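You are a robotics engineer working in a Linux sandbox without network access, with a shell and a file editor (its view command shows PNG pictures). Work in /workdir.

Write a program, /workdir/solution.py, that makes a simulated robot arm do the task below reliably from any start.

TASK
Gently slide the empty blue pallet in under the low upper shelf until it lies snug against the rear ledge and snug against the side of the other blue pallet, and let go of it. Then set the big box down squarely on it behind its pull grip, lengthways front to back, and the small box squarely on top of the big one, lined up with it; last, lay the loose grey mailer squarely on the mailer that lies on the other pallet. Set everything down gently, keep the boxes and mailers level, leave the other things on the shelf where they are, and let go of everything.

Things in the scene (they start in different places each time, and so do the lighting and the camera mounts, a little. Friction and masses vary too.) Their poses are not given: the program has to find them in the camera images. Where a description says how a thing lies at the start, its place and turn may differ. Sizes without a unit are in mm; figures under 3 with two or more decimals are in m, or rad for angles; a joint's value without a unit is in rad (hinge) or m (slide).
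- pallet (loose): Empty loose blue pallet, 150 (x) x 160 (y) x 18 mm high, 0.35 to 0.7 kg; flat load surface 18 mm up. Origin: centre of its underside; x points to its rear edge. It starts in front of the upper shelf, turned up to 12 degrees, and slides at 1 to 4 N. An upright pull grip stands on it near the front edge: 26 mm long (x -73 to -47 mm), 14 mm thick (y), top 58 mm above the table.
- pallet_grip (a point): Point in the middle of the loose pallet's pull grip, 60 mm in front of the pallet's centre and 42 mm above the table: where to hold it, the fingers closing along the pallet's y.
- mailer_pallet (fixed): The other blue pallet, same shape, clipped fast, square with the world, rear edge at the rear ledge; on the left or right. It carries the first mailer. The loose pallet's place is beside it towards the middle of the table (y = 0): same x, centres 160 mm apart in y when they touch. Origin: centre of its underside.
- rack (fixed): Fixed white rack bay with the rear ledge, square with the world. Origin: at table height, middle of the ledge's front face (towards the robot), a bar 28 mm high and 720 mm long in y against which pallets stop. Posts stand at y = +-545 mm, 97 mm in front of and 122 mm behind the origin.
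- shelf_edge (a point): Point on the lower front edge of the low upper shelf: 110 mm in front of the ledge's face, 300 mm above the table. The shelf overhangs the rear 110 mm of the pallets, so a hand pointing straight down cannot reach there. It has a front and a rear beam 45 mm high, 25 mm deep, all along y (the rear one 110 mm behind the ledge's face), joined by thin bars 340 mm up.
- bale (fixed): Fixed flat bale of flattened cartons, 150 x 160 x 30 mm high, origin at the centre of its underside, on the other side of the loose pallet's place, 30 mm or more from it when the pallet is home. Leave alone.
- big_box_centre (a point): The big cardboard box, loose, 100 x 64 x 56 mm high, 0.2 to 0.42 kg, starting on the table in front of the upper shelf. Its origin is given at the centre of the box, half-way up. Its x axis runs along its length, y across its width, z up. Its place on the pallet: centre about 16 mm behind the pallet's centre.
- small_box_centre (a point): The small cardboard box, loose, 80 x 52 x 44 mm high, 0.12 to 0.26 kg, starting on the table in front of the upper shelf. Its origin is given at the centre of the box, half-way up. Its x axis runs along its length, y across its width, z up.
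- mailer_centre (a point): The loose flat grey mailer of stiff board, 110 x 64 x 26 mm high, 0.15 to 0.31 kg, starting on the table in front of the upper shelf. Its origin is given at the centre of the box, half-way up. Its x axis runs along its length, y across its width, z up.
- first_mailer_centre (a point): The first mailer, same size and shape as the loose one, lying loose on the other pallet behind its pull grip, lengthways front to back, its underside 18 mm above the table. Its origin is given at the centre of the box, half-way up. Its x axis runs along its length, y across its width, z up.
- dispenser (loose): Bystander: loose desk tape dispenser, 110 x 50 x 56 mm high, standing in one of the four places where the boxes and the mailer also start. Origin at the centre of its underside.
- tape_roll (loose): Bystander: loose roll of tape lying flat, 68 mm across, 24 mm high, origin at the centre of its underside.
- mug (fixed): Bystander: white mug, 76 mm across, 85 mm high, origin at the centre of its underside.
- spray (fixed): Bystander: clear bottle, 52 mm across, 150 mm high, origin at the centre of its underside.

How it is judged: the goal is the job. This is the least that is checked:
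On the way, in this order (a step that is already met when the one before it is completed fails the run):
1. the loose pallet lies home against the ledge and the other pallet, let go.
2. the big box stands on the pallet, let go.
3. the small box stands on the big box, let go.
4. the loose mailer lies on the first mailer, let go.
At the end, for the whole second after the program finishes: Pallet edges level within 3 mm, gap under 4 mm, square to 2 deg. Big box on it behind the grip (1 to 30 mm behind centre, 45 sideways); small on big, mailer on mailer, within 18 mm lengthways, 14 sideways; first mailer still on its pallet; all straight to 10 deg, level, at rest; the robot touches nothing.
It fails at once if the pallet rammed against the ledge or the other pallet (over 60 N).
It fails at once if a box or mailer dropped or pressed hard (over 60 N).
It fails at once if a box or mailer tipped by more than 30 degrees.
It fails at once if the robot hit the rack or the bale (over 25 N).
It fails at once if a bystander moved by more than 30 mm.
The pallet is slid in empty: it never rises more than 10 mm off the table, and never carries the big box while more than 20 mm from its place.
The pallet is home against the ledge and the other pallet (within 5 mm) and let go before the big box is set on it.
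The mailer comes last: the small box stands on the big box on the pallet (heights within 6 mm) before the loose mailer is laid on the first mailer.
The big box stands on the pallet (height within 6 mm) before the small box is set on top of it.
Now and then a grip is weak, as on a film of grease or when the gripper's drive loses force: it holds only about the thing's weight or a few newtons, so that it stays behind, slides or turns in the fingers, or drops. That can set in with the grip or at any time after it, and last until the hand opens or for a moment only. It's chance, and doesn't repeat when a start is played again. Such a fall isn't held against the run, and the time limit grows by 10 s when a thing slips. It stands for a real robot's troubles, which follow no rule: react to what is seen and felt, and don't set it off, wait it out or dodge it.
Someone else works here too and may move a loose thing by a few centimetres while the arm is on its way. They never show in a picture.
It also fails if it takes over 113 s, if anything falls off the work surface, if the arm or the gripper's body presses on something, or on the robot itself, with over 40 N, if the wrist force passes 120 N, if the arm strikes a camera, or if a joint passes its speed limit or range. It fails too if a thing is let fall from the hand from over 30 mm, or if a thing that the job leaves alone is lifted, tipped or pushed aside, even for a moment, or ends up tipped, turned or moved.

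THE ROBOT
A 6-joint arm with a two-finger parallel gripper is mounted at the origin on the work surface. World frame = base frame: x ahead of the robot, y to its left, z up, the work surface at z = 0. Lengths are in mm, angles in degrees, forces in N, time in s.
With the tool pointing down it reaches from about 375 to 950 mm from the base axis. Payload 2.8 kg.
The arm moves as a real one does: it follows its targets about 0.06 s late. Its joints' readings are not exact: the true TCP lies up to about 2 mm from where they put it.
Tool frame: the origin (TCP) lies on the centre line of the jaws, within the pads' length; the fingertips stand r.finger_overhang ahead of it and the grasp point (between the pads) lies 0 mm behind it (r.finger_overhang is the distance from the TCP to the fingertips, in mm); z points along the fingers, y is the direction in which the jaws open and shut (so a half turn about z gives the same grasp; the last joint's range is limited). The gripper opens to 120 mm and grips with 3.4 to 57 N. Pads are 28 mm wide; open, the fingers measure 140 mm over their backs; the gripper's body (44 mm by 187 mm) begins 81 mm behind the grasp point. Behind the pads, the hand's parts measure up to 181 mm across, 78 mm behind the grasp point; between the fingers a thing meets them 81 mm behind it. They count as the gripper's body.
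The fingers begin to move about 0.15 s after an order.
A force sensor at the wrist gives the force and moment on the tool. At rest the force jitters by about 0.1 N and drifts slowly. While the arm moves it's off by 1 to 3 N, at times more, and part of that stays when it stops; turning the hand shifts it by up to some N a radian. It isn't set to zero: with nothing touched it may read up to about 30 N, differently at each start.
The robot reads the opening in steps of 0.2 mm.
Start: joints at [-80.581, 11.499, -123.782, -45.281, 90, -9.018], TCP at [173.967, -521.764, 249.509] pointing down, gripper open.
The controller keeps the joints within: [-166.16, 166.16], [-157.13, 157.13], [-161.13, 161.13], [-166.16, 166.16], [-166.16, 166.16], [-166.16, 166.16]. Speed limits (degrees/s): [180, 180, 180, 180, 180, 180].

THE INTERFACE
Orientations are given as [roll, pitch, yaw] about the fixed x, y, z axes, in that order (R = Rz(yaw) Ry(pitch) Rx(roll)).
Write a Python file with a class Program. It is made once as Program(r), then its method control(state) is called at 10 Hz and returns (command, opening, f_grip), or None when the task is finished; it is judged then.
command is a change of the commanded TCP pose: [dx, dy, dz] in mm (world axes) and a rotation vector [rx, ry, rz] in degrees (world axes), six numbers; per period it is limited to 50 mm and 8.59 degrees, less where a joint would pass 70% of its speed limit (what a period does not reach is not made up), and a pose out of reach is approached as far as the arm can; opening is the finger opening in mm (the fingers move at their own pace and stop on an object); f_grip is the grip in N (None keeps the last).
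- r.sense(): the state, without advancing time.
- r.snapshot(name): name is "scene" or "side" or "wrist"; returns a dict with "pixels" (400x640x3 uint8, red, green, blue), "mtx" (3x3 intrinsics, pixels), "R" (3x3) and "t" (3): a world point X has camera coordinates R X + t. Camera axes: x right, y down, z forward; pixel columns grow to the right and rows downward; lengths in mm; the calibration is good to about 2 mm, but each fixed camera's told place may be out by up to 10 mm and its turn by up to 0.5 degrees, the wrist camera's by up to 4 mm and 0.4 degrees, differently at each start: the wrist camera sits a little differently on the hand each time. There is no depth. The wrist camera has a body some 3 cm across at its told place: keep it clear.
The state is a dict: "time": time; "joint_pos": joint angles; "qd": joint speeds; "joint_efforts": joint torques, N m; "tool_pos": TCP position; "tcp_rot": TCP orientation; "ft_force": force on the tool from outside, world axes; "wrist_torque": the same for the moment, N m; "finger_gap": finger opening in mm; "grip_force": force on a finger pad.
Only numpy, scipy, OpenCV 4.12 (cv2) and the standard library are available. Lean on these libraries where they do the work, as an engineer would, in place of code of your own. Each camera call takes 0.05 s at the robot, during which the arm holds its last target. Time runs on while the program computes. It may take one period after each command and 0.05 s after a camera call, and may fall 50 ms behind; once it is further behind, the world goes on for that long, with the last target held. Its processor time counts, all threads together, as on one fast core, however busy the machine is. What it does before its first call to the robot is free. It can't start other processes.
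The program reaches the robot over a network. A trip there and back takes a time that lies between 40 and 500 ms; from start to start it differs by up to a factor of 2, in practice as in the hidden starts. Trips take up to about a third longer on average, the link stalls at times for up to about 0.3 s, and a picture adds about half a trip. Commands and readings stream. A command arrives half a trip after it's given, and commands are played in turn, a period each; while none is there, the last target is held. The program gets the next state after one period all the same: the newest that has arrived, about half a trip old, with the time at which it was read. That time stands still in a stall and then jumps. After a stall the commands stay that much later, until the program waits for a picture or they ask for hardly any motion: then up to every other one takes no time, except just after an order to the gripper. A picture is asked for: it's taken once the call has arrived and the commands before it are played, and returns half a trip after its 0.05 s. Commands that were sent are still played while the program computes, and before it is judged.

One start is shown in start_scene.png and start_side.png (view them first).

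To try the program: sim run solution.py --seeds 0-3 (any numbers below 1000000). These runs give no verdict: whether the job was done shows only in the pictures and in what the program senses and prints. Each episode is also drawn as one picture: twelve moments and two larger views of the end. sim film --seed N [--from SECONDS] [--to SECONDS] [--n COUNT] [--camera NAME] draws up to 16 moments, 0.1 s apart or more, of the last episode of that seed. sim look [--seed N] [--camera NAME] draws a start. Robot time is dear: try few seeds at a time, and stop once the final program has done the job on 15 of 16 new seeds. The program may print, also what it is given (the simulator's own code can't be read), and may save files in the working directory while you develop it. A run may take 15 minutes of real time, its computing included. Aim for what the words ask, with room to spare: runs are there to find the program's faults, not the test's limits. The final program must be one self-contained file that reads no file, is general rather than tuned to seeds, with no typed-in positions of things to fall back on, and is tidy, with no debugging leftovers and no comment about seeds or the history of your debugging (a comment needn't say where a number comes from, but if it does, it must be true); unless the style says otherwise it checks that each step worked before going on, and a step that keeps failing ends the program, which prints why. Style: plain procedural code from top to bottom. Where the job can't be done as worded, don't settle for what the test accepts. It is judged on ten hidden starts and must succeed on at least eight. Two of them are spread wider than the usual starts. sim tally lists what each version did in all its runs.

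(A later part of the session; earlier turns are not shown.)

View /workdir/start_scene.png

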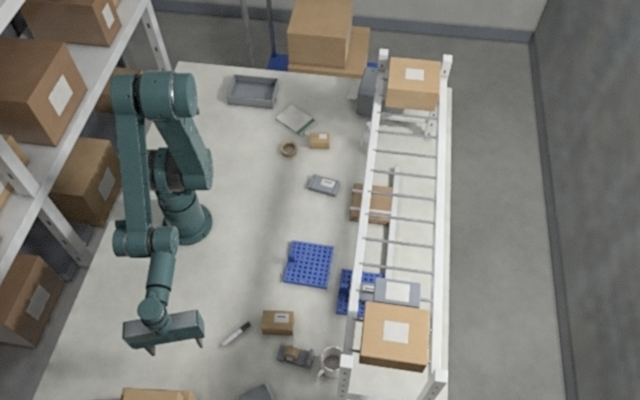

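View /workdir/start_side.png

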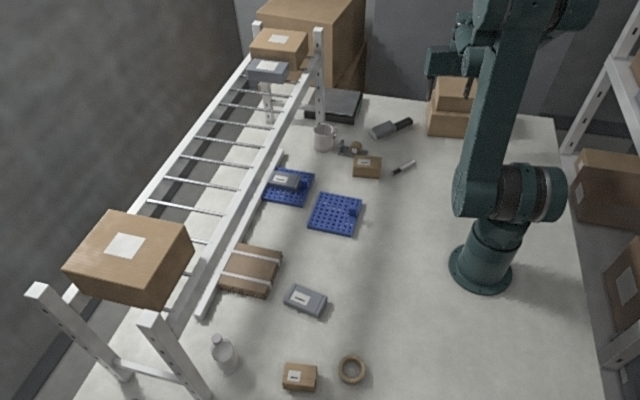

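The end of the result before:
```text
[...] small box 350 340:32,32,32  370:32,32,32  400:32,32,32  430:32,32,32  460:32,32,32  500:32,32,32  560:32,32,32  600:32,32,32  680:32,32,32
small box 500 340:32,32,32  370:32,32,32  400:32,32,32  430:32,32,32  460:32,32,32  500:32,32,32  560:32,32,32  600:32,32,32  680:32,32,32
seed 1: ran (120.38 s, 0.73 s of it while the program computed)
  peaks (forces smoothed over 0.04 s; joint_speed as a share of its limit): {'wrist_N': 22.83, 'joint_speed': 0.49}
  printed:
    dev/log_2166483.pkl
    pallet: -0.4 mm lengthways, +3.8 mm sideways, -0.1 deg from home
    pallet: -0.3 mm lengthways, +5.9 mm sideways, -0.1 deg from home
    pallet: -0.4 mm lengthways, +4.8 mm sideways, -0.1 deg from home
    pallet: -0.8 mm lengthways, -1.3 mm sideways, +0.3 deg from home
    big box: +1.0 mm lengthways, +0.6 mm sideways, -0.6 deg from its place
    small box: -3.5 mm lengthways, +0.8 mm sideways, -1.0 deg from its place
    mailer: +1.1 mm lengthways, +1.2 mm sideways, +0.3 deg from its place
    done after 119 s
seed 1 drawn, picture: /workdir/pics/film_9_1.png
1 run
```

```bash
cd /workdir; python3 dev/show.py dev/log_2166483.pkl pfi 0 45 | cut -c1-170;  python3 dev/show.py dev/log_2166483.pkl t 13 28
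```

View /workdir/dev/sheet.png

View /workdir/pics/film_9_1.png

```text
0.0 survey/move [ 175.9 -518.3  246.3  -70.9   -0.5] F [ 0.9 -5.6 -2.5] gap 120.0 0.0
1.5 survey/look [ 410. -330.  300.    0.    6.] F [ 1.6 -1.2 -1.8] gap 0.4 0.0
1.6 survey [ 410. -330.  300.    0.    6.] F [ 1.7 -0.8 -3. ] gap 0.4 0.0
2.2 survey/move [ 410.2 -328.4  303.9   -0.     6.6] F [ 1.7 -2.2 -2.2] gap 0.4 0.0
4.8 survey/look [410. 330. 300.   0.   6.] F [ 1.8 -0.7 -2.9] gap 0.4 0.0
4.9 survey/move [411.2 324.4 299.    0.    6.3] F [ 1.2 -1.  -2. ] gap 0.4 0.0
6.5 survey/look [480.   0. 240.   0.  22.] F [ 1.7 -5.3 -2.5] gap 0.4 0.0
6.6 place_pallet/grasp_thing/travel/move [480.   0. 240.   0.  22.] F [ 0.9 -4.7 -2.9] gap 0.4 0.0
8.2 place_pallet/grasp_thing/look [ 409.3 -100.6   95.8   -2.5   12. ] F [ 1.3 -3.3 -1.3] gap 50.0 0.0
8.3 place_pallet/grasp_thing/move [ 409.1 -100.7   95.8   -2.3   12. ] F [ 0.7 -1.9 -1.9] gap 50.0 0.0
9.7 place_pallet/grasp_thing/close_on [ 420.4 -101.2   42.    -2.3   12. ] F [ 2.2 -2.6 -1.5] gap 50.0 0.0
10.3 place_pallet/calibrate/look [ 420.4 -101.2   42.    -2.3   12. ] F [ 1.6 -2.5 -1.5] gap 14.0 15.0
10.4 place_pallet/slide_home/move [ 420.4 -102.2   42.    -1.3   12. ] F [ 1.6 -2.6 -1.7] gap 14.0 15.0
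12.2 place_pallet/slide_home/look [440.2 -14.8  42.    0.   12. ] F [ 1.1 -3.1 -0.2] gap 14.0 15.0
12.3 place_pallet/slide_home/move [441.1 -14.8  42.    0.   12. ] F [ 1.6 -3.5 -0.4] gap 14.0 15.0
15.5 place_pallet/slide_home/creep/settle [596.3 -22.8  42.    0.   12. ] F [ 1.2 -2.2 -6.9] gap 14.0 15.0
15.8 place_pallet/slide_home/creep [597.  -22.8  42.    0.   12. ] F [ 1.  -1.8 -7.4] gap 14.0 15.0
17.5 place_pallet/slide_home/creep/settle [605.  -22.8  42.    0.   12. ] F [-11.5  -4.    3.8] gap 14.0 15.0
17.6 place_pallet/slide_home/creep [605.  -23.5  42.    0.   12. ] F [-13.6  -4.    5.5] gap 14.0 15.0
23.8 place_pallet/open_to [605.  -24.6  42.    0.   12. ] F [-13.6  -3.9   5.9] gap 14.0 15.0
24.3 place_pallet/pallet_is_home/travel/move [605.  -24.6  46.3   0.   12. ] F [ 1.6 -2.4 -0.7] gap 47.5 0.0
26.1 place_pallet/pallet_is_home/look [512.9 -88.8 135.    0.   30. ] F [ 2.1 -2.8  0.5] gap 50.0 0.0
26.2 place_pallet/pallet_is_home [512.9 -88.8 135.    0.   30. ] F [ 0.2 -2.3 -0.5] gap 50.0 0.0
26.7 place_pallet/grasp_thing/travel/move [512.8 -89.4 134.8  -0.1  30. ] F [ 0.3 -2.3 -1.1] gap 50.0 0.0
28.3 place_pallet/grasp_thing/look [574.5 -24.2  89.6  -0.1  30. ] F [-0.4 -4.2 -0.9] gap 50.0 0.0
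28.4 place_pallet/grasp_thing/move [575.2 -23.8  89.6  -0.2  30. ] F [ 0.9 -2.8 -2.8] gap 50.0 0.0
29.8 place_pallet/grasp_thing/close_on [603.  -23.7  42.   -0.2  30. ] F [ 0.8 -2.2 -1.1] gap 50.0 0.0
30.4 place_pallet/slide_home/move [602.4 -23.5  42.   -0.2  30. ] F [-0.  -2.4 -0.7] gap 14.0 15.0
30.9 place_pallet/slide_home/creep/settle [596.4 -22.2  42.    0.   30. ] F [ 1.9 -2.9 -2.5] gap 14.0 15.0
31.3 place_pallet/slide_home/creep [597.1 -22.2  42.    0.   30. ] F [ 1.2 -3.  -1.2] gap 14.0 15.0
33.5 place_pallet/slide_home/creep/settle [602.9 -22.2  42.    0.   30. ] F [-10.3  -0.7  14.7] gap 14.0 15.0
33.6 place_pallet/slide_home/creep [602.9 -22.9  42.    0.   30. ] F [-11.7  -1.2  15.8] gap 14.0 15.0
39.8 place_pallet/open_to [602.9 -24.   42.    0.   30. ] F [-11.5  -1.   15.6] gap 14.0 15.0
40.4 place_pallet/pallet_is_home/travel/move [602.9 -24.   46.8   0.   30. ] F [ 0.4 -2.1 -0.8] gap 49.3 0.0
42.1 place_pallet/pallet_is_home/look [512.4 -88.2 135.    0.   30. ] F [-0.6 -2.3 -0.6] gap 50.0 0.0
42.2 place_pallet/grasp_thing/travel/move [512.4 -88.2 135.    0.   30. ] F [ 0.5 -2.8 -0.9] gap 50.0 0.0
43.8 place_pallet/grasp_thing/look [574.6 -22.   89.6  -0.1  30. ] F [ 1.1 -2.8 -1.1] gap 50.0 0.0
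43.9 place_pallet/grasp_thing/move [575.2 -21.6  89.6  -0.2  30. ] F [ 0.8 -3.  -2.3] gap 50.0 0.0
45.4 place_pallet/grasp_thing/close_on [603.  -21.5  42.   -0.2  30. ] F [-0.2 -2.4 -0.5] gap 50.0 0.0
46.0 place_pallet/slide_home/move [602.4 -21.6  42.   -0.1  30. ] F [-0.  -2.7 -0.6] gap 14.0 15.0
46.5 place_pallet/slide_home/creep/settle [596.4 -22.2  42.    0.   30. ] F [ 0.9 -2.7 -1. ] gap 14.0 15.0
47.1 place_pallet/slide_home/creep [597.1 -22.2  42.    0.   30. ] F [ 0.6 -0.9 -1.2] gap 14.0 15.0
49.2 place_pallet/slide_home/creep/settle [603.3 -22.2  42.    0.   30. ] F [-12.6  -0.2  16.4] gap 14.0 15.0
49.3 place_pallet/slide_home/creep [603.3 -22.9  42.    0.   30. ] F [-14.2  -0.1  15.9] gap 14.0 15.0
55.5 place_pallet/open_to [603.3 -24.   42.    0.   30. ] F [-14.4  -0.   16.4] gap 14.0 15.0
56.0 place_pallet/pallet_is_home/travel/move [603.3 -24.   46.8   0.   30. ] F [-0.3 -2.1 -1.9] gap 47.5 0.0
57.7 place_pallet/pallet_is_home/look [512.4 -88.2 135.    0.   30. ] F [ 0.5 -0.6 -0.9] gap 50.0 0.0
57.8 place_pallet/grasp_thing/travel/move [512.4 -88.2 135.    0.   30. ] F [ 0.3 -2.3 -0.7] gap 50.0 0.0
59.4 place_pallet/grasp_thing/look [574.6 -23.2  89.6  -0.1  30. ] F [-1.  -2.8 -0.2] gap 50.0 0.0
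59.5 place_pallet/grasp_thing/move [575.2 -22.8  89.6  -0.1  30. ] F [ 1.5 -2.  -2.4] gap 50.0 0.0
61.0 place_pallet/grasp_thing/close_on [603.  -22.7  42.   -0.2  30. ] F [ 0.8 -2.1 -1.8] gap 50.0 0.0
61.5 place_pallet/slide_home/move [602.3 -22.6  42.   -0.2  30. ] F [-0.5 -2.8 -0.8] gap 14.0 15.0
62.0 place_pallet/slide_home/creep/settle [596.5 -22.2  42.    0.   30. ] F [ 1.1 -3.  -1.2] gap 14.0 15.0
62.4 place_pallet/slide_home/creep [597.2 -22.2  42.    0.   30. ] F [ 1.6 -2.8 -1.2] gap 14.0 15.0
66.3 place_pallet/slide_home/creep/settle [609.5 -22.2  42.    0.   30. ] F [-2.4 -2.1  1.4] gap 14.0 15.0
66.5 place_pallet/slide_home/creep [609.5 -22.9  42.    0.   30. ] F [-2.7 -2.2  1.4] gap 14.0 15.0
72.6 place_pallet/open_to [609.5 -31.7  42.    0.   30. ] F [-0.1  3.9 -0.3] gap 14.0 15.0
73.2 place_pallet/pallet_is_home/travel/move [609.5 -31.7  46.8   0.   30. ] F [ 0.2 -1.9 -1.3] gap 46.6 0.0
74.8 place_pallet/pallet_is_home/look [512.5 -88.2 135.    0.   30. ] F [ 0. -1. -2.] gap 50.0 0.0
75.0 place_parcel/grasp_thing/travel/move [512.5 -88.2 135.    0.   30. ] F [ 0.  -1.2 -1. ] gap 50.0 0.0
76.7 place_parcel/grasp_thing/look [ 409.1 -264.3   87.4   -6.7   32. ] F [-0.6 -2.4 -1.7] gap 82.1 0.0
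76.8 place_parcel/grasp_thing/move [ 409.8 -265.2   87.4   -6.6   32. ] F [ 1.6 -2.4 -2.2] gap 82.1 0.0
78.5 place_parcel/grasp_thing/close_on [ 447.7 -270.6   28.    -6.5   32. ] F [ 1.5 -2.7 -0.5] gap 82.1 0.0
79.0 place_parcel/carry_in/move [ 447.7 -270.6   30.1   -6.5   32. ] F [ 0.7 -2.9 -1.3] gap 63.8 25.0
79.9 place_parcel/carry_in/look [ 447.7 -270.6   98.    -6.5   32. ] F [ 1.1 -3.3 -2.5] gap 63.8 25.0
80.0 place_parcel/carry_in/move [ 448.9 -267.6   98.    -6.4   32. ] F [-0.1 -2.3 -2.6] gap 63.8 25.0
81.6 place_parcel/carry_in/look [544.6 -28.2  98.    0.   32. ] F [ 0.8 -0.5 -3.1] gap 63.8 25.0
81.7 place_parcel/carry_in/move [546.7 -28.2  98.    0.   32. ] F [-0.2 -2.5 -2.8] gap 63.8 25.0
83.5 place_parcel/carry_in/look [680.4 -28.2  98.    0.   32. ] F [ 0.6 -3.2 -4.3] gap 63.8 25.0
83.6 place_parcel/carry_in/move [679.7 -28.2  98.    0.   32. ] F [ 1.  -2.4 -2.8] gap 63.8 25.0
84.1 place_parcel/carry_in/set_down/move [678.9 -28.2  96.5   0.   32. ] F [ 0.5 -2.1 -2.7] gap 63.8 25.0
85.0 place_parcel/carry_in/set_down/creep/settle [678.9 -28.2  48.7   0.   32. ] F [ 1.2 -2.1 -4.3] gap 63.8 25.0
85.4 place_parcel/carry_in/set_down/creep [678.9 -28.2  48.    0.   32. ] F [ 0.2 -2.  -3.2] gap 63.8 25.0
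86.3 place_parcel/carry_in/set_down/open_to [678.9 -28.2  47.2   0.   32. ] F [-1.7 -1.9  2.6] gap 63.8 25.0
86.8 place_parcel/move [678.9 -28.2  50.4   0.   32. ] F [-0.1 -2.8 -1. ] gap 81.4 0.0
88.2 place_parcel/look [557.4 -28.2 103.    0.   32. ] F [-0.6 -1.9 -1.2] gap 82.1 0.0
88.2 place_parcel/grasp_thing/travel/move [557.4 -28.2 104.4   0.   32. ] F [-0.9 -2.2 -1.2] gap 82.1 0.0
89.9 place_parcel/grasp_thing/look [430.7 133.7  81.1  13.   30. ] F [ 0.7 -1.4 -2.1] gap 70.0 0.0
90.0 place_parcel/grasp_thing/move [430.6 132.5  81.1  13.4  30. ] F [ 0.9 -1.8 -1.2] gap 70.0 0.0
91.6 place_parcel/grasp_thing/close_on [464.5 139.9  20.5  13.6  30. ] F [ 0.9 -2.5 -1.8] gap 70.0 0.0
92.2 place_parcel/carry_in/move [464.5 139.9  22.5  13.6  30. ] F [ 0.6 -1.8 -1.2] gap 52.0 25.0
93.2 place_parcel/carry_in/look [464.5 139.9 102.5  13.6  30. ] F [ 1.1 -2.8 -2.7] gap 52.0 25.0
93.3 place_parcel/carry_in/move [465.9 137.1 102.5  13.4  30. ] F [-0.5 -2.7 -4. ] gap 52.0 25.0
94.8 place_parcel/carry_in/look [543.5 -26.1 102.5  -0.6  30. ] F [ 1.5 -2.5 -3.3] gap 52.0 25.0
94.9 place_parcel/carry_in/move [545.9 -26.1 102.5  -0.6  30. ] F [ 2.6 -2.4 -3.8] gap 52.0 25.0
96.5 place_parcel/carry_in/look [678.2 -27.5 102.5  -0.7  30. ] F [ 1.8 -1.9 -3.2] gap 52.0 25.0
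96.6 place_parcel/carry_in [678.2 -27.5 102.5  -0.7  30. ] F [ 1.  -2.6 -2.1] gap 52.0 25.0
97.2 place_parcel/carry_in/move [677.4 -26.9 102.3  -0.6  30. ] F [ 0.7 -2.6 -3.2] gap 52.0 25.0
97.8 place_parcel/carry_in/set_down/move [675.5 -27.4 102.5  -0.7  30. ] F [ 0.4 -2.4 -3.2] gap 52.0 25.0
98.0 place_parcel/carry_in/set_down/creep/settle [675.5 -27.4 102.5  -0.7  30. ] F [ 0.5 -1.8 -3.1] gap 52.0 25.0
98.3 place_parcel/carry_in/set_down/creep [675.5 -27.4 101.8  -0.7  30. ] F [ 0.6 -2.5 -3.1] gap 52.0 25.0
101.2 place_parcel/carry_in/set_down/open_to [675.5 -27.4  95.3  -0.7  30. ] F [-1.8 -2.   1.9] gap 52.0 25.0
101.7 place_parcel/move [675.5 -27.4  98.2  -0.7  30. ] F [ 0.3 -2.1 -1.1] gap 69.6 0.0
102.8 place_parcel/look [557.4 -26.1 103.   -0.7  30. ] F [ 1.  -0.7 -0.8] gap 70.0 0.0
102.9 place_parcel [557.4 -26.1 103.   -0.7  30. ] F [-1.2 -3.5 -0.8] gap 70.0 0.0
103.5 place_parcel/grasp_thing/travel/move [557.5 -26.2 104.5  -0.7  30. ] F [ 0.8 -2.  -1. ] gap 70.0 0.0
106.1 place_parcel/grasp_thing/look [ 359.9 -476.5   79.9    3.8   32. ] F [ 0.2 -1.8 -3.2] gap 82.1 0.0
106.2 place_parcel/grasp_thing/move [ 360.7 -477.5   79.9    3.8   32. ] F [ 1.1 -2.4 -2.4] gap 82.1 0.0
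107.8 place_parcel/grasp_thing/close_on [ 398.4 -475.8   20.5    3.9   32. ] F [ 0.6 -2.5 -1.6] gap 82.1 0.0
108.3 place_parcel/carry_in/move [ 398.4 -475.8   22.6    3.9   32. ] F [-0.2 -2.  -0.6] gap 63.8 25.0
109.2 place_parcel/carry_in/look [ 398.4 -475.8   90.5    3.9   32. ] F [ 0.2 -2.  -3.6] gap 63.8 25.0
109.3 place_parcel/carry_in/move [ 398.4 -472.2   90.5    3.8   32. ] F [-0.6 -2.3 -3. ] gap 63.8 25.0
111.5 place_parcel/carry_in/look [ 545.9 -193.    90.5    2.5   32. ] F [ 1.5 -2.6 -3.9] gap 63.8 25.0
111.6 place_parcel/carry_in [ 545.9 -193.    90.5    2.5   32. ] F [ 1.7 -2.5 -3.7] gap 63.8 25.0
112.1 place_parcel/carry_in/move [ 548.4 -192.8   90.6    2.5   32. ] F [ 0.6 -2.1 -3.1] gap 63.8 25.0
113.8 place_parcel/carry_in/look [ 680.5 -187.3   90.5    2.4   32. ] F [ 1.6 -0.9 -4. ] gap 63.8 25.0
113.9 place_parcel/carry_in/move [ 680.7 -187.3   90.5    2.4   32. ] F [ 0.6 -2.3 -3.6] gap 63.8 25.0
114.4 place_parcel/carry_in/set_down/move [ 681.  -187.3   89.     2.4   32. ] F [ 0.3 -2.  -3.2] gap 63.8 25.0
115.0 place_parcel/carry_in/set_down/creep/settle [ 681.  -187.3   67.7    2.4   32. ] F [ 0.3 -2.5 -3.1] gap 63.8 25.0
115.4 place_parcel/carry_in/set_down/creep [ 681.  -187.3   67.     2.4   32. ] F [ 0.6 -2.3 -3.4] gap 63.8 25.0
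116.8 place_parcel/carry_in/set_down/open_to [ 681.  -187.3   65.3    2.4   32. ] F [-2.3 -1.5  2. ] gap 63.8 25.0
117.3 place_parcel/move [ 681.  -187.3   68.6    2.4   32. ] F [ 0.5 -1.7 -1.4] gap 81.6 0.0
118.6 place_parcel/look [ 557.4 -192.4  103.     2.4   32. ] F [ 0.8 -2.5 -0.9] gap 82.1 0.0
118.7  [ 557.4 -192.4  103.     2.4   32. ] F [-0.3 -1.9 -1.1] gap 82.1 0.0
2.48 0 big box 3 [ 445.9 -268.6    0.    -6.7    0.     0. ] d [-0.3  0.5  0.   1.3  0.   0. ] 1.0
2.48 0 mailer 3 [ 396.9 -474.1    0.     3.8    0.     0. ] d [ 0.9 -0.1  0.   3.8  0.   0. ] 0.92
5.21 1 small box 3 [464.8 141.6   0.   13.    0.    0. ] d [ 0.7 -0.7  0.   5.   0.   0. ] 1.0
6.88 2 pallet 3 [ 662.9 -186.9    0.     0.2    0.     0. ] d [ 2.9 -0.9  0.   0.2  0.   0. ] 0.87
6.88 2 pallet 3 [ 480.7 -103.7    0.    -2.5    0.     0. ] d [ 0.7  1.3  0.  -2.5  0.   0. ] 0.98
6.88 2 pallet 3 [ 478.8 -148.     0.    -2.5    0.     0. ] d [-1.2  5.   0.  -2.5  0.   0. ] 0.63
8.54 3 pallet 3 [ 480.4 -103.6    0.    -2.3    0.     0. ] d [-0.3  0.2  0.   0.2  0.   0. ] 0.98
10.7 4 pallet 3 [ 480.7 -101.7    0.    -2.3    0.     0. ] d [ 0.4  1.9  0.  -0.   0.   0. ] 0.99
10.7 4 pallet 4 [ 481.1 -101.6   -1.4   -2.1    0.     0. ] d [ 0.4  0.1 -1.4  0.2  0.   0. ] 0.99
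12.56 5 pallet 3 [500.7 -14.2   0.    0.1   0.    0. ] d [ 1.4 -0.9  0.   0.1  0.   0. ] 1.0
27.01 6 pallet 3 [662.  -24.4   0.   -0.1   0.    0. ] d [ 1.  -1.3  0.  -0.1  0.   0. ] 1.0
27.01 6 pallet 2 [ 662.4 -188.2    0.     0.     0.     0. ] d [-0.5  0.6  0.   0.   0.   0. ] 0.85
27.01 6 mailer 3 [ 680.  -187.2   18.     2.4    0.     0. ] d [-0.3 -1.   0.   2.4  0.   0. ] 0.98
28.64 7 pallet 3 [663.  -23.9   0.   -0.2   0.    0. ] d [-0.5 -1.   0.  -0.1  0.   0. ] 1.0
42.56 8 pallet 3 [662.1 -22.2   0.   -0.1   0.    0. ] d [ 3.7  0.2  0.  -0.1  0.   0. ] 1.0
42.56 8 pallet 2 [ 662.4 -188.2    0.     0.     0.     0. ] d [ 0.1 -0.   0.   0.   0.   0. ] 0.85
42.56 8 mailer 3 [ 680.  -187.2   18.     2.5    0.     0. ] d [-0.4 -1.   0.   2.5  0.   0. ] 0.98
44.18 9 pallet 3 [663.  -21.7   0.   -0.2   0.    0. ] d [-0.6 -1.   0.  -0.   0.   0. ] 1.0
58.12 10 pallet 3 [662.1 -23.4   0.   -0.1   0.    0. ] d [ 3.3 -0.9  0.  -0.1  0.   0. ] 1.0
58.12 10 pallet 2 [ 662.5 -188.2    0.     0.     0.     0. ] d [ 0.1 -0.1  0.   0.   0.   0. ] 0.85
58.12 10 mailer 3 [ 680.  -187.2   18.     2.5    0.     0. ] d [ 0.6 -0.   0.  -1.5  0.   0. ] 0.97
59.75 11 pallet 3 [663.  -22.9   0.   -0.2   0.    0. ] d [-0.7 -1.   0.  -0.1  0.   0. ] 1.0
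75.24 12 pallet 3 [661.6 -29.4   0.    0.3   0.    0. ] d [2.6 0.8 0.  0.3 0.  0. ] 1.0
75.24 12 pallet 2 [ 662.4 -188.2    0.     0.     0.     0. ] d [-0.1  0.1  0.   0.   0.   0. ] 0.85
75.24 12 mailer 3 [ 680.  -187.2   18.     2.5    0.     0. ] d [-0.4 -1.   0.   2.5  0.   0. ] 0.98
77.08 13 big box 3 [ 447.7 -270.6    0.    -6.5    0.     0. ] d [ 0.9 -0.9  0.   0.2  0.   0. ] 0.99
80.22 14 big box 4 [ 446.5 -270.5   70.5   -6.5    1.5    0. ] d [-1.2  0.2  0.5  0.   1.5  0. ] 0.86
81.99 15 big box 4 [542.6 -26.7  69.7  -0.    1.    0. ] d [-0.8  1.5 -0.8  0.  -0.5  0. ] 0.93
81.99 15 pallet 3 [661.7 -29.    0.    0.2   0.    0. ] d [-0.7 -0.9  0.   0.2  0.   0. ] 1.0
83.85 16 big box 4 [679.9 -27.9  72.3  -0.    1.1   0. ] d [1.5 0.2 2.6 0.  0.1 0. ] 0.87
88.53 17 big box 3 [679.4 -27.6  18.   -0.6   0.    0. ] d [ 1.   0.6  0.  -0.6  0.   0. ] 1.0
90.31 18 small box 3 [464.5 139.9   0.   13.6   0.    0. ] d [ 0.5 -0.5  0.   0.6  0.   0. ] 1.0
93.58 19 small box 4 [465.  141.6  80.9  13.6  -0.5   0. ] d [ 0.5  1.7 -1.1  0.  -0.5  0. ] 0.89
95.13 20 small box 4 [544.6 -24.3  79.9  -0.6  -2.1   0. ] d [ 0.2  1.7 -1.   0.  -1.6  0. ] 0.91
95.13 20 big box 3 [679.3 -27.5  18.   -0.7   0.    0. ] d [-0.1  0.1  0.  -0.   0.   0. ] 1.0
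97.49 21 small box 4 [681.9 -26.   78.6  -0.6  -4.7   0. ] d [ 2.8  0.7 -1.   0.  -2.7  0. ] 0.93
103.72 22 small box 3 [675.8 -26.6  74.   -1.7   0.    0. ] d [ 0.5  0.8  0.  -1.   0.   0. ] 0.86
< truncated lines 152-175 >
...12. ] [-8.   2.9 -0.5] F [ 0.5 -2.2 -3. ] gap 14.0 15.0
14.85 place_pallet/slide_home/move [584.3 -18.8  42.    0.   12. ] [-10.1   3.8  -0.5] F [ 0.3 -1.7 -2.5] gap 14.0 15.0
14.95 place_pallet/slide_home/move [588. -20.  42.   0.  12.] [-11.2   4.5  -0.5] F [-0.  -2.4 -3.9] gap 14.0 15.0
15.06 place_pallet/slide_home/move [591.4 -21.1  42.    0.   12. ] [-10.9   4.9  -0.5] F [ 0.7 -1.6 -3.8] gap 14.0 15.0
15.15 place_pallet/slide_home/move [594. -22.  42.   0.  12.] [-10.1   5.1  -0.5] F [ 0.6 -2.9 -5. ] gap 14.0 15.0
15.26 place_pallet/slide_home/move [595.8 -22.6  42.    0.   12. ] [-7.8  5.  -0.5] F [ 1.  -1.5 -6.2] gap 14.0 15.0
15.35 place_pallet/slide_home/move [596.3 -22.8  42.    0.   12. ] [-5.3  3.8 -0.3] F [ 1.7 -2.4 -6.2] gap 14.0 15.0
15.46 llet/slide_home/creep/settle [596.3 -22.8  42.    0.   12. ] [-2.4  1.9 -0.2] F [ 1.2 -2.2 -6.9] gap 14.0 15.0
15.56 llet/slide_home/creep/settle [596.3 -22.8  42.    0.   12. ] [-0.7  0.7 -0.1] F [ 1.4 -2.3 -7.3] gap 14.0 15.0
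15.66 llet/slide_home/creep/settle [596.3 -22.8  42.    0.   12. ] [0.1 0.2 0.1] F [ 1.2 -1.9 -7.3] gap 14.0 15.0
15.75 lace_pallet/slide_home/creep [597.  -22.8  42.    0.   12. ] [-0.6  0.1  0.1] F [ 1.  -1.8 -7.4] gap 14.0 15.0
15.86 lace_pallet/slide_home/creep [597.7 -22.8  42.    0.   12. ] [-1.3  0.   0.1] F [ 1.1 -1.9 -7.3] gap 14.0 15.0
15.96 lace_pallet/slide_home/creep [598.1 -22.8  42.    0.   12. ] [-1.7  0.   0.1] F [ 1.1 -2.  -7.2] gap 14.0 15.0
16.06 lace_pallet/slide_home/creep [598.8 -22.8  42.    0.   12. ] [-1.7 -0.2  0.3] F [ 0.9 -2.7 -7.9] gap 14.0 15.0
16.16 lace_pallet/slide_home/creep [599.5 -22.8  42.    0.   12. ] [-1.5 -0.4  0.4] F [ 1.1 -2.  -7.3] gap 14.0 15.0
16.26 lace_pallet/slide_home/creep [600.1 -22.8  42.    0.   12. ] [-1.7 -0.5  0.4] F [ 1.1 -2.2 -7.1] gap 14.0 15.0
16.35 lace_pallet/slide_home/creep [600.7 -22.8  42.    0.   12. ] [-1.7 -0.6  0.5] F [ 1.  -2.3 -7.3] gap 14.0 15.0
16.46 lace_pallet/slide_home/creep [601.4 -22.8  42.    0.   12. ] [-1.5 -0.8  0.6] F [ 1.2 -2.2 -7.4] gap 14.0 15.0
16.55 lace_pallet/slide_home/creep [602.1 -22.8  42.    0.   12. ] [-1.6 -0.9  0.7] F [ 0.9 -2.  -7.5] gap 14.0 15.0
16.66 lace_pallet/slide_home/creep [602.8 -22.8  42.    0.   12. ] [-1.7 -1.   0.7] F [ 0.9 -2.3 -7.3] gap 14.0 15.0
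16.76 lace_pallet/slide_home/creep [603.5 -22.8  42.    0.   12. ] [-1.5 -1.   0.9] F [ 0.9 -2.1 -7. ] gap 14.0 15.0
16.86 lace_pallet/slide_home/creep [604.2 -22.8  42.    0.   12. ] [-1.5 -1.2  0.9] F [ 1.3 -2.1 -7.6] gap 14.0 15.0
16.96 lace_pallet/slide_home/creep [604.9 -22.8  42.    0.   12. ] [-1.5 -1.4  0.7] F [ 1.1 -2.2 -5.9] gap 14.0 15.0
17.06 lace_pallet/slide_home/creep [605.6 -22.8  42.    0.   12. ] [-1.5 -1.5  0.6] F [ 0.7 -2.2 -5.6] gap 14.0 15.0
17.15 lace_pallet/slide_home/creep [606.3 -22.8  42.    0.   12. ] [-1.6 -1.3  0.5] F [ 1.2 -2.2 -5.5] gap 14.0 15.0
17.25 lace_pallet/slide_home/creep [606.7 -22.8  42.    0.   12. ] [-1.7 -1.   0.2] F [-2.3 -3.  -3.5] gap 14.0 15.0
17.36 lace_pallet/slide_home/creep [605.  -22.8  42.    0.   12. ] [-0.1 -0.9 -0.4] F [-7.5 -3.9  0.5] gap 14.0 15.0
17.46 llet/slide_home/creep/settle [605.  -22.8  42.    0.   12. ] [-0.1 -0.9 -0.4] F [-11.5  -4.    3.8] gap 14.0 15.0
17.56 lace_pallet/slide_home/creep [605.  -23.5  42.    0.   12. ] [-0.1 -0.2 -0.4] F [-13.6  -4.    5.5] gap 14.0 15.0
17.66 lace_pallet/slide_home/creep [605.  -24.2  42.    0.   12. ] [-0.1  0.5 -0.4] F [-13.7  -4.    5.6] gap 14.0 15.0
17.76 lace_pallet/slide_home/creep [605.  -24.6  42.    0.   12. ] [-0.1  0.9 -0.4] F [-13.5  -3.8   5.6] gap 14.0 15.0
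17.86 lace_pallet/slide_home/creep [605.  -24.6  42.    0.   12. ] [-0.1  0.9 -0.4] F [-13.5  -3.8   5.7] gap 14.0 15.0
17.95 lace_pallet/slide_home/creep [605.  -24.6  42.    0.   12. ] [-0.1  0.9 -0.4] F [-13.6  -3.8   5.8] gap 14.0 15.0
18.06 lace_pallet/slide_home/creep [605.  -24.6  42.    0.   12. ] [-0.1  0.9 -0.4] F [-13.4  -3.8   5.8] gap 14.0 15.0
18.16 lace_pallet/slide_home/creep [605.  -24.6  42.    0.   12. ] [-0.1  0.9 -0.4] F [-13.6  -4.    5.6] gap 14.0 15.0
18.26 lace_pallet/slide_home/creep [605.  -24.6  42.    0.   12. ] [-0.1  0.9 -0.4] F [-13.4  -3.9   5.6] gap 14.0 15.0
18.36 lace_pallet/slide_home/creep [605.  -24.6  42.    0.   12. ] [-0.1  0.9 -0.4] F [-13.6  -3.7   5.6] gap 14.0 15.0
18.46 lace_pallet/slide_home/creep [605.  -24.6  42.    0.   12. ] [-0.1  0.9 -0.4] F [-13.7  -4.    5.9] gap 14.0 15.0
18.55 lace_pallet/slide_home/creep [605.  -24.6  42.    0.   12. ] [-0.1  0.9 -0.4] F [-13.6  -3.8   5.7] gap 14.0 15.0
18.66 lace_pallet/slide_home/creep [605.  -24.6  42.    0.   12. ] [-0.1  0.9 -0.4] F [-13.6  -3.8   5.8] gap 14.0 15.0
18.76 lace_pallet/slide_home/creep [605.  -24.6  42.    0.   12. ] [-0.1  0.9 -0.4] F [-13.6  -4.1   5.7] gap 14.0 15.0
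18.86 lace_pallet/slide_home/creep [605.  -24.6  42.    0.   12. ] [-0.1  0.9 -0.4] F [-13.6  -4.    5.8] gap 14.0 15.0
18.96 lace_pallet/slide_home/creep [605.  -24.6  42.    0.   12. ] [-0.1  0.9 -0.4] F [-13.4  -4.    5.6] gap 14.0 15.0
19.06 lace_pallet/slide_home/creep [605.  -24.6  42.    0.   12. ] [-0.1  0.9 -0.4] F [-13.6  -3.8   5.7] gap 14.0 15.0
19.16 lace_pallet/slide_home/creep [605.  -24.6  42.    0.   12. ] [-0.1  0.9 -0.4] F [-13.6  -3.9   5.7] gap 14.0 15.0
19.25 lace_pallet/slide_home/creep [605.  -24.6  42.    0.   12. ] [-0.1  0.9 -0.4] F [-13.6  -4.    6. ] gap 14.0 15.0
19.36 lace_pallet/slide_home/creep [605.  -24.6  42.    0.   12. ] [-0.1  0.9 -0.4] F [-13.7  -3.8   5.7] gap 14.0 15.0
19.46 lace_pallet/slide_home/creep [605.  -24.6  42.    0.   12. ] [-0.1  0.9 -0.4] F [-13.5  -3.9   5.7] gap 14.0 15.0
19.56 lace_pallet/slide_home/creep [605.  -24.6  42.    0.   12. ] [-0.1  0.9 -0.4] F [-13.6  -3.9   5.7] gap 14.0 15.0
19.65 lace_pallet/slide_home/creep [605.  -24.6  42.    0.   12. ] [-0.1  0.9 -0.4] F [-13.4  -3.9   5.7] gap 14.0 15.0
19.76 lace_pallet/slide_home/creep [605.  -24.6  42.    0.   12. ] [-0.1  0.9 -0.4] F [-13.6  -3.8   5.7] gap 14.0 15.0
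19.86 lace_pallet/slide_home/creep [605.  -24.6  42.    0.   12. ] [-0.1  0.9 -0.4] F [-13.5  -3.8   5.8] gap 14.0 15.0
19.95 lace_pallet/slide_home/creep [605.  -24.6  42.    0.   12. ] [-0.1  0.9 -0.4] F [-13.7  -3.8   5.8] gap 14.0 15.0
20.05 lace_pallet/slide_home/creep [605.  -24.6  42.    0.   12. ] [-0.1  0.9 -0.4] F [-13.7  -3.8   5.7] gap 14.0 15.0
20.16 lace_pallet/slide_home/creep [605.  -24.6  42.    0.   12. ] [-0.1  0.9 -0.4] F [-13.7  -3.7   5.7] gap 14.0 15.0
20.26 lace_pallet/slide_home/creep [605.  -24.6  42.    0.   12. ] [-0.1  0.9 -0.4] F [-13.7  -3.9   5.7] gap 14.0 15.0
20.36 lace_pallet/slide_home/creep [605.  -24.6  42.    0.   12. ] [-0.1  0.9 -0.4] F [-13.9  -3.8   5.7] gap 14.0 15.0
20.45 lace_pallet/slide_home/creep [605.  -24.6  42.    0.   12. ] [-0.1  0.9 -0.4] F [-13.5  -3.8   5.6] gap 14.0 15.0
20.56 lace_pallet/slide_home/creep [605.  -24.6  42.    0.   12. ] [-0.1  0.9 -0.4] F [-13.8  -4.1   5.5] gap 14.0 15.0
20.66 lace_pallet/slide_home/creep [605.  -24.6  42.    0.   12. ] [-0.1  0.9 -0.4] F [-13.6  -4.1   5.7] gap 14.0 15.0
20.75 lace_pallet/slide_home/creep [605.  -24.6  42.    0.   12. ] [-0.1  0.9 -0.4] F [-13.6  -4.    5.6] gap 14.0 15.0
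20.86 lace_pallet/slide_home/creep [605.  -24.6  42.    0.   12. ] [-0.1  0.9 -0.4] F [-13.6  -4.1   5.6] gap 14.0 15.0
20.96 lace_pallet/slide_home/creep [605.  -24.6  42.    0.   12. ] [-0.1  0.9 -0.4] F [-13.6  -3.8   5.6] gap 14.0 15.0
21.06 lace_pallet/slide_home/creep [605.  -24.6  42.    0.   12. ] [-0.1  0.9 -0.4] F [-13.6  -3.9   5.9] gap 14.0 15.0
21.15 lace_pallet/slide_home/creep [605.  -24.6  42.    0.   12. ] [-0.1  0.9 -0.4] F [-13.6  -3.9   5.6] gap 14.0 15.0
21.26 lace_pallet/slide_home/creep [605.  -24.6  42.    0.   12. ] [-0.1  0.9 -0.4] F [-13.5  -3.9   5.7] gap 14.0 15.0
21.36 lace_pallet/slide_home/creep [605.  -24.6  42.    0.   12. ] [-0.1  0.9 -0.4] F [-13.6  -3.8   5.6] gap 14.0 15.0
21.45 lace_pallet/slide_home/creep [605.  -24.6  42.    0.   12. ] [-0.1  0.9 -0.4] F [-13.6  -3.9   5.8] gap 14.0 15.0
21.56 lace_pallet/slide_home/creep [605.  -24.6  42.    0.   12. ] [-0.1  0.9 -0.4] F [-13.6  -3.9   5.8] gap 14.0 15.0
21.66 lace_pallet/slide_home/creep [605.  -24.6  42.    0.   12. ] [-0.1  0.9 -0.4] F [-13.6  -3.9   5.7] gap 14.0 15.0
21.76 lace_pallet/slide_home/creep [605.  -24.6  42.    0.   12. ] [-0.1  0.9 -0.4] F [-13.7  -3.8   5.9] gap 14.0 15.0
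21.86 lace_pallet/slide_home/creep [605.  -24.6  42.    0.   12. ] [-0.1  0.9 -0.4] F [-13.7  -3.7   5.9] gap 14.0 15.0
21.96 lace_pallet/slide_home/creep [605.  -24.6  42.    0.   12. ] [-0.1  0.9 -0.4] F [-13.6  -4.    5.7] gap 14.0 15.0
22.06 lace_pallet/slide_home/creep [605.  -24.6  42.    0.   12. ] [-0.1  0.9 -0.4] F [-13.8  -3.9   5.6] gap 14.0 15.0
22.16 lace_pallet/slide_home/creep [605.  -24.6  42.    0.   12. ] [-0.1  0.9 -0.4] F [-13.6  -3.9   5.8] gap 14.0 15.0
22.25 lace_pallet/slide_home/creep [605.  -24.6  42.    0.   12. ] [-0.1  0.9 -0.4] F [-13.5  -3.8   5.7] gap 14.0 15.0
22.36 lace_pallet/slide_home/creep [605.  -24.6  42.    0.   12. ] [-0.1  0.9 -0.4] F [-13.5  -3.9   5.9] gap 14.0 15.0
22.45 lace_pallet/slide_home/creep [605.  -24.6  42.    0.   12. ] [-0.1  0.9 -0.4] F [-13.6  -4.    5.6] gap 14.0 15.0
22.55 lace_pallet/slide_home/creep [605.  -24.6  42.    0.   12. ] [-0.1  0.9 -0.4] F [-13.7  -3.9   5.8] gap 14.0 15.0
22.66 lace_pallet/slide_home/creep [605.  -24.6  42.    0.   12. ] [-0.1  0.9 -0.4] F [-13.6  -3.9   5.8] gap 14.0 15.0
22.76 lace_pallet/slide_home/creep [605.  -24.6  42.    0.   12. ] [-0.1  0.9 -0.4] F [-13.6  -4.1   5.9] gap 14.0 15.0
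22.86 lace_pallet/slide_home/creep [605.  -24.6  42.    0.   12. ] [-0.1  0.9 -0.4] F [-13.6  -3.8   6. ] gap 14.0 15.0
22.96 lace_pallet/slide_home/creep [605.  -24.6  42.    0.   12. ] [-0.1  0.9 -0.4] F [-13.8  -3.9   5.8] gap 14.0 15.0
23.06 lace_pallet/slide_home/creep [605.  -24.6  42.    0.   12. ] [-0.1  0.9 -0.4] F [-13.7  -3.9   5.8] gap 14.0 15.0
23.16 lace_pallet/slide_home/creep [605.  -24.6  42.    0.   12. ] [-0.1  0.9 -0.4] F [-13.5  -4.1   5.9] gap 14.0 15.0
23.25 lace_pallet/slide_home/creep [605.  -24.6  42.    0.   12. ] [-0.1  0.9 -0.4] F [-13.7  -4.1   5.9] gap 14.0 15.0
23.36 lace_pallet/slide_home/creep [605.  -24.6  42.    0.   12. ] [-0.1  0.9 -0.4] F [-13.6  -3.7   5.7] gap 14.0 15.0
23.46 lace_pallet/slide_home/creep [605.  -24.6  42.    0.   12. ] [-0.1  0.9 -0.4] F [-13.7  -3.9   5.8] gap 14.0 15.0
23.55 lace_pallet/slide_home/creep [605.  -24.6  42.    0.   12. ] [-0.1  0.9 -0.4] F [-13.5  -3.9   6. ] gap 14.0 15.0
23.66 lace_pallet/slide_home/creep [605.  -24.6  42.    0.   12. ] [-0.1  0.9 -0.4] F [-13.6  -4.3   5.8] gap 14.0 15.0
23.76 place_pallet/open_to [605.  -24.6  42.    0.   12. ] [-0.1  0.9 -0.4] F [-13.6  -3.9   5.9] gap 14.0 15.0
23.86 place_pallet/open_to [605.  -24.6  42.    0.   12. ] [-0.1  0.9 -0.4] F [-13.8  -3.8   5.8] gap 14.0 15.0
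23.96 place_pallet/open_to [605.  -24.6  42.    0.   12. ] [-0.1  0.9 -0.4] F [-13.5  -4.    5.6] gap 14.0 15.0
24.06 place_pallet/open_to [605.  -24.6  42.    0.   12. ] [-0.1  0.9 -0.4] F [-13.6  -3.9   5.7] gap 14.0 15.0
24.15 place_pallet/open_to [605.  -24.6  42.    0.   12. ] [1.7 2.4 0.9] F [ 0.1 -1.8 -0.1] gap 29.4 0.0
24.26 t/pallet_is_home/travel/move [605.  -24.6  46.3   0.   12. ] [ 1.7  2.3 -3.7] F [ 1.6 -2.4 -0.7] gap 47.5 0.0
24.36 t/pallet_is_home/travel/move [605.  -24.6  58.    0.   12. ] [  1.3   2.2 -15.9] F [ 1.2 -2.7 -2.7] gap 49.7 0.0
24.46 t/pallet_is_home/travel/move [605.  -24.6  73.6   0.   12. ] [  1.7   2.3 -31.1] F [ 1.8 -2.4 -1.5] gap 50.0 0.0
24.56 t/pallet_is_home/travel/move [605.  -24.6  88.9   0.   12. ] [  1.    2.1 -45.1] F [ 1.1 -2.  -3.1] gap 50.0 0.0
24.66 t/pallet_is_home/travel/move [602.6 -24.6  99.2   0.   12. ] [  2.8   1.6 -44.2] F [ 1.3 -1.  -3.1] gap 50.0 0.0
24.76 t/pallet_is_home/travel/move [592.8 -24.6 102.    0.   12. ] [ 13.2   1.3 -30.5] F [ 3.7 -1.  -4.1] gap 50.0 0.0
24.86 t/pallet_is_home/travel/move [578.9 -24.6 102.    0.   12. ] [ 27.5   1.2 -14.3] F [ 2.2 -2.1 -1.4] gap 50.0 0.0
24.95 t/pallet_is_home/travel/move [565.9 -24.6 102.    0.   12. ] [39.   1.3 -3.5] F [ 2.3 -1.7 -3.1] gap 50.0 0.0
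25.06 t/pallet_is_home/travel/move [558.5 -24.6 102.    0.   12. ] [34.3  1.1 -1.9] F [ 1.6 -2.2 -2.6] gap 50.0 0.0
25.16 t/pallet_is_home/travel/move [557.9 -24.6 104.3   0.   12. ] [20.3  0.9 -5.1] F [ 2.5 -2.  -1.6] gap 50.0 0.0
25.26 t/pallet_is_home/travel/move [555.7 -27.7 106.5   0.   12.9] [ 9.1  3.8 -7.7] F [ 1.  -2.6 -1.5] gap 50.0 0.0
25.36 t/pallet_is_home/travel/move [549.3 -36.8 110.7   0.   15.4] [  8.2  12.5 -11.3] F [ 0.6 -2.  -2.2] gap 50.0 0.0
25.46 t/pallet_is_home/travel/move [540.1 -50.  116.9   0.   19.1] [ 17.5  25.3 -13.8] F [ 1.7 -2.  -2.7] gap 50.0 0.0
25.56 t/pallet_is_home/travel/move [529.9 -64.5 123.7   0.   23.2] [ 26.9  36.6 -16.1] F [ 2.5 -1.7 -5.1] gap 50.0 0.0
25.66 t/pallet_is_home/travel/move [520.8 -77.5 129.7   0.   26.8] [ 32.2  40.3 -13.3] F [ 2.5 -2.4 -2.4] gap 50.0 0.0
25.76 t/pallet_is_home/travel/move [514.7 -86.2 133.8   0.   29.3] [ 28.7  35.7 -11.7] F [ 0.4 -2.3 -3.4] gap 50.0 0.0
25.86 t/pallet_is_home/travel/move [512.9 -88.8 135.    0.   30. ] [20.  23.5 -6.8] F [ 0.8 -1.9 -0.3] gap 50.0 0.0
25.96 t/pallet_is_home/travel/move [512.9 -88.8 135.    0.   30. ] [10.6 10.1 -1.6] F [-0.3 -3.1  1.1] gap 50.0 0.0
26.06 e_pallet/pallet_is_home/look [512.9 -88.8 135.    0.   30. ] [4.  1.  1.6] F [ 2.1 -2.8  0.5] gap 50.0 0.0
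26.16 place_pallet/pallet_is_home [512.9 -88.8 135.    0.   30. ] [ 2.  -2.   2.9] F [ 0.2 -2.3 -0.5] gap 50.0 0.0
26.53 place_pallet/pallet_is_home [512.9 -88.8 135.    0.   30. ] [ 0.5 -0.9  0.7] F [ 0.1 -2.7 -1.6] gap 50.0 0.0
26.63 place_pallet/pallet_is_home [512.9 -88.8 135.    0.   30. ] [ 0.3 -0.7  0.3] F [ 0.4 -2.2 -1.3] gap 50.0 0.0
26.73 llet/grasp_thing/travel/move [512.8 -89.4 134.8  -0.1  30. ] [ 0.1 -0.   0.2] F [ 0.3 -2.3 -1.1] gap 50.0 0.0
27.18 llet/grasp_thing/travel/move [514.8 -86.5 133.5  -0.1  30. ] [-2.  -2.8  1.3] F [ 0.6 -2.4 -1.3] gap 50.0 0.0
27.27 llet/grasp_thing/travel/move [521.1 -77.3 129.3  -0.1  30. ] [ -8.3 -12.    5.6] F [ 0.5 -2.4 -1.4] gap 50.0 0.0
27.38 llet/grasp_thing/travel/move [530.4 -63.7 123.   -0.1  30. ] [-17.5 -25.4  11.7] F [ 0.1 -3.2 -0.6] gap 50.0 0.0
27.48 llet/grasp_thing/travel/move [540.7 -48.6 116.1  -0.1  30. ] [-27.7 -35.2  16.2] F [-1.3 -2.8 -1.3] gap 50.0 0.0
27.57 llet/grasp_thing/travel/move [549.8 -35.3 110.1  -0.1  30. ] [-30.1 -39.2  18. ] F [ 0.1 -2.5 -0.8] gap 50.0 0.0
27.68 llet/grasp_thing/travel/move [555.8 -26.6 106.1  -0.1  30. ] [-26.3 -33.9  15.8] F [ 1.4 -3.3 -0.2] gap 50.0 0.0
27.77 llet/grasp_thing/travel/move [557.4 -24.2 100.5  -0.1  30. ] [-17.3 -21.   15.6] F [-0.4 -2.  -1.2] gap 50.0 0.0
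27.88 llet/grasp_thing/travel/move [557.4 -24.2  92.6  -0.1  30. ] [-8.1 -7.6 18.6] F [ 0.5 -1.9 -2.3] gap 50.0 0.0
27.97 llet/grasp_thing/travel/move [561.8 -24.2  89.6  -0.1  30. ] [-7.  -0.2 17.2] F [ 1.  -1.8 -1.5] gap 50.0 0.0
```

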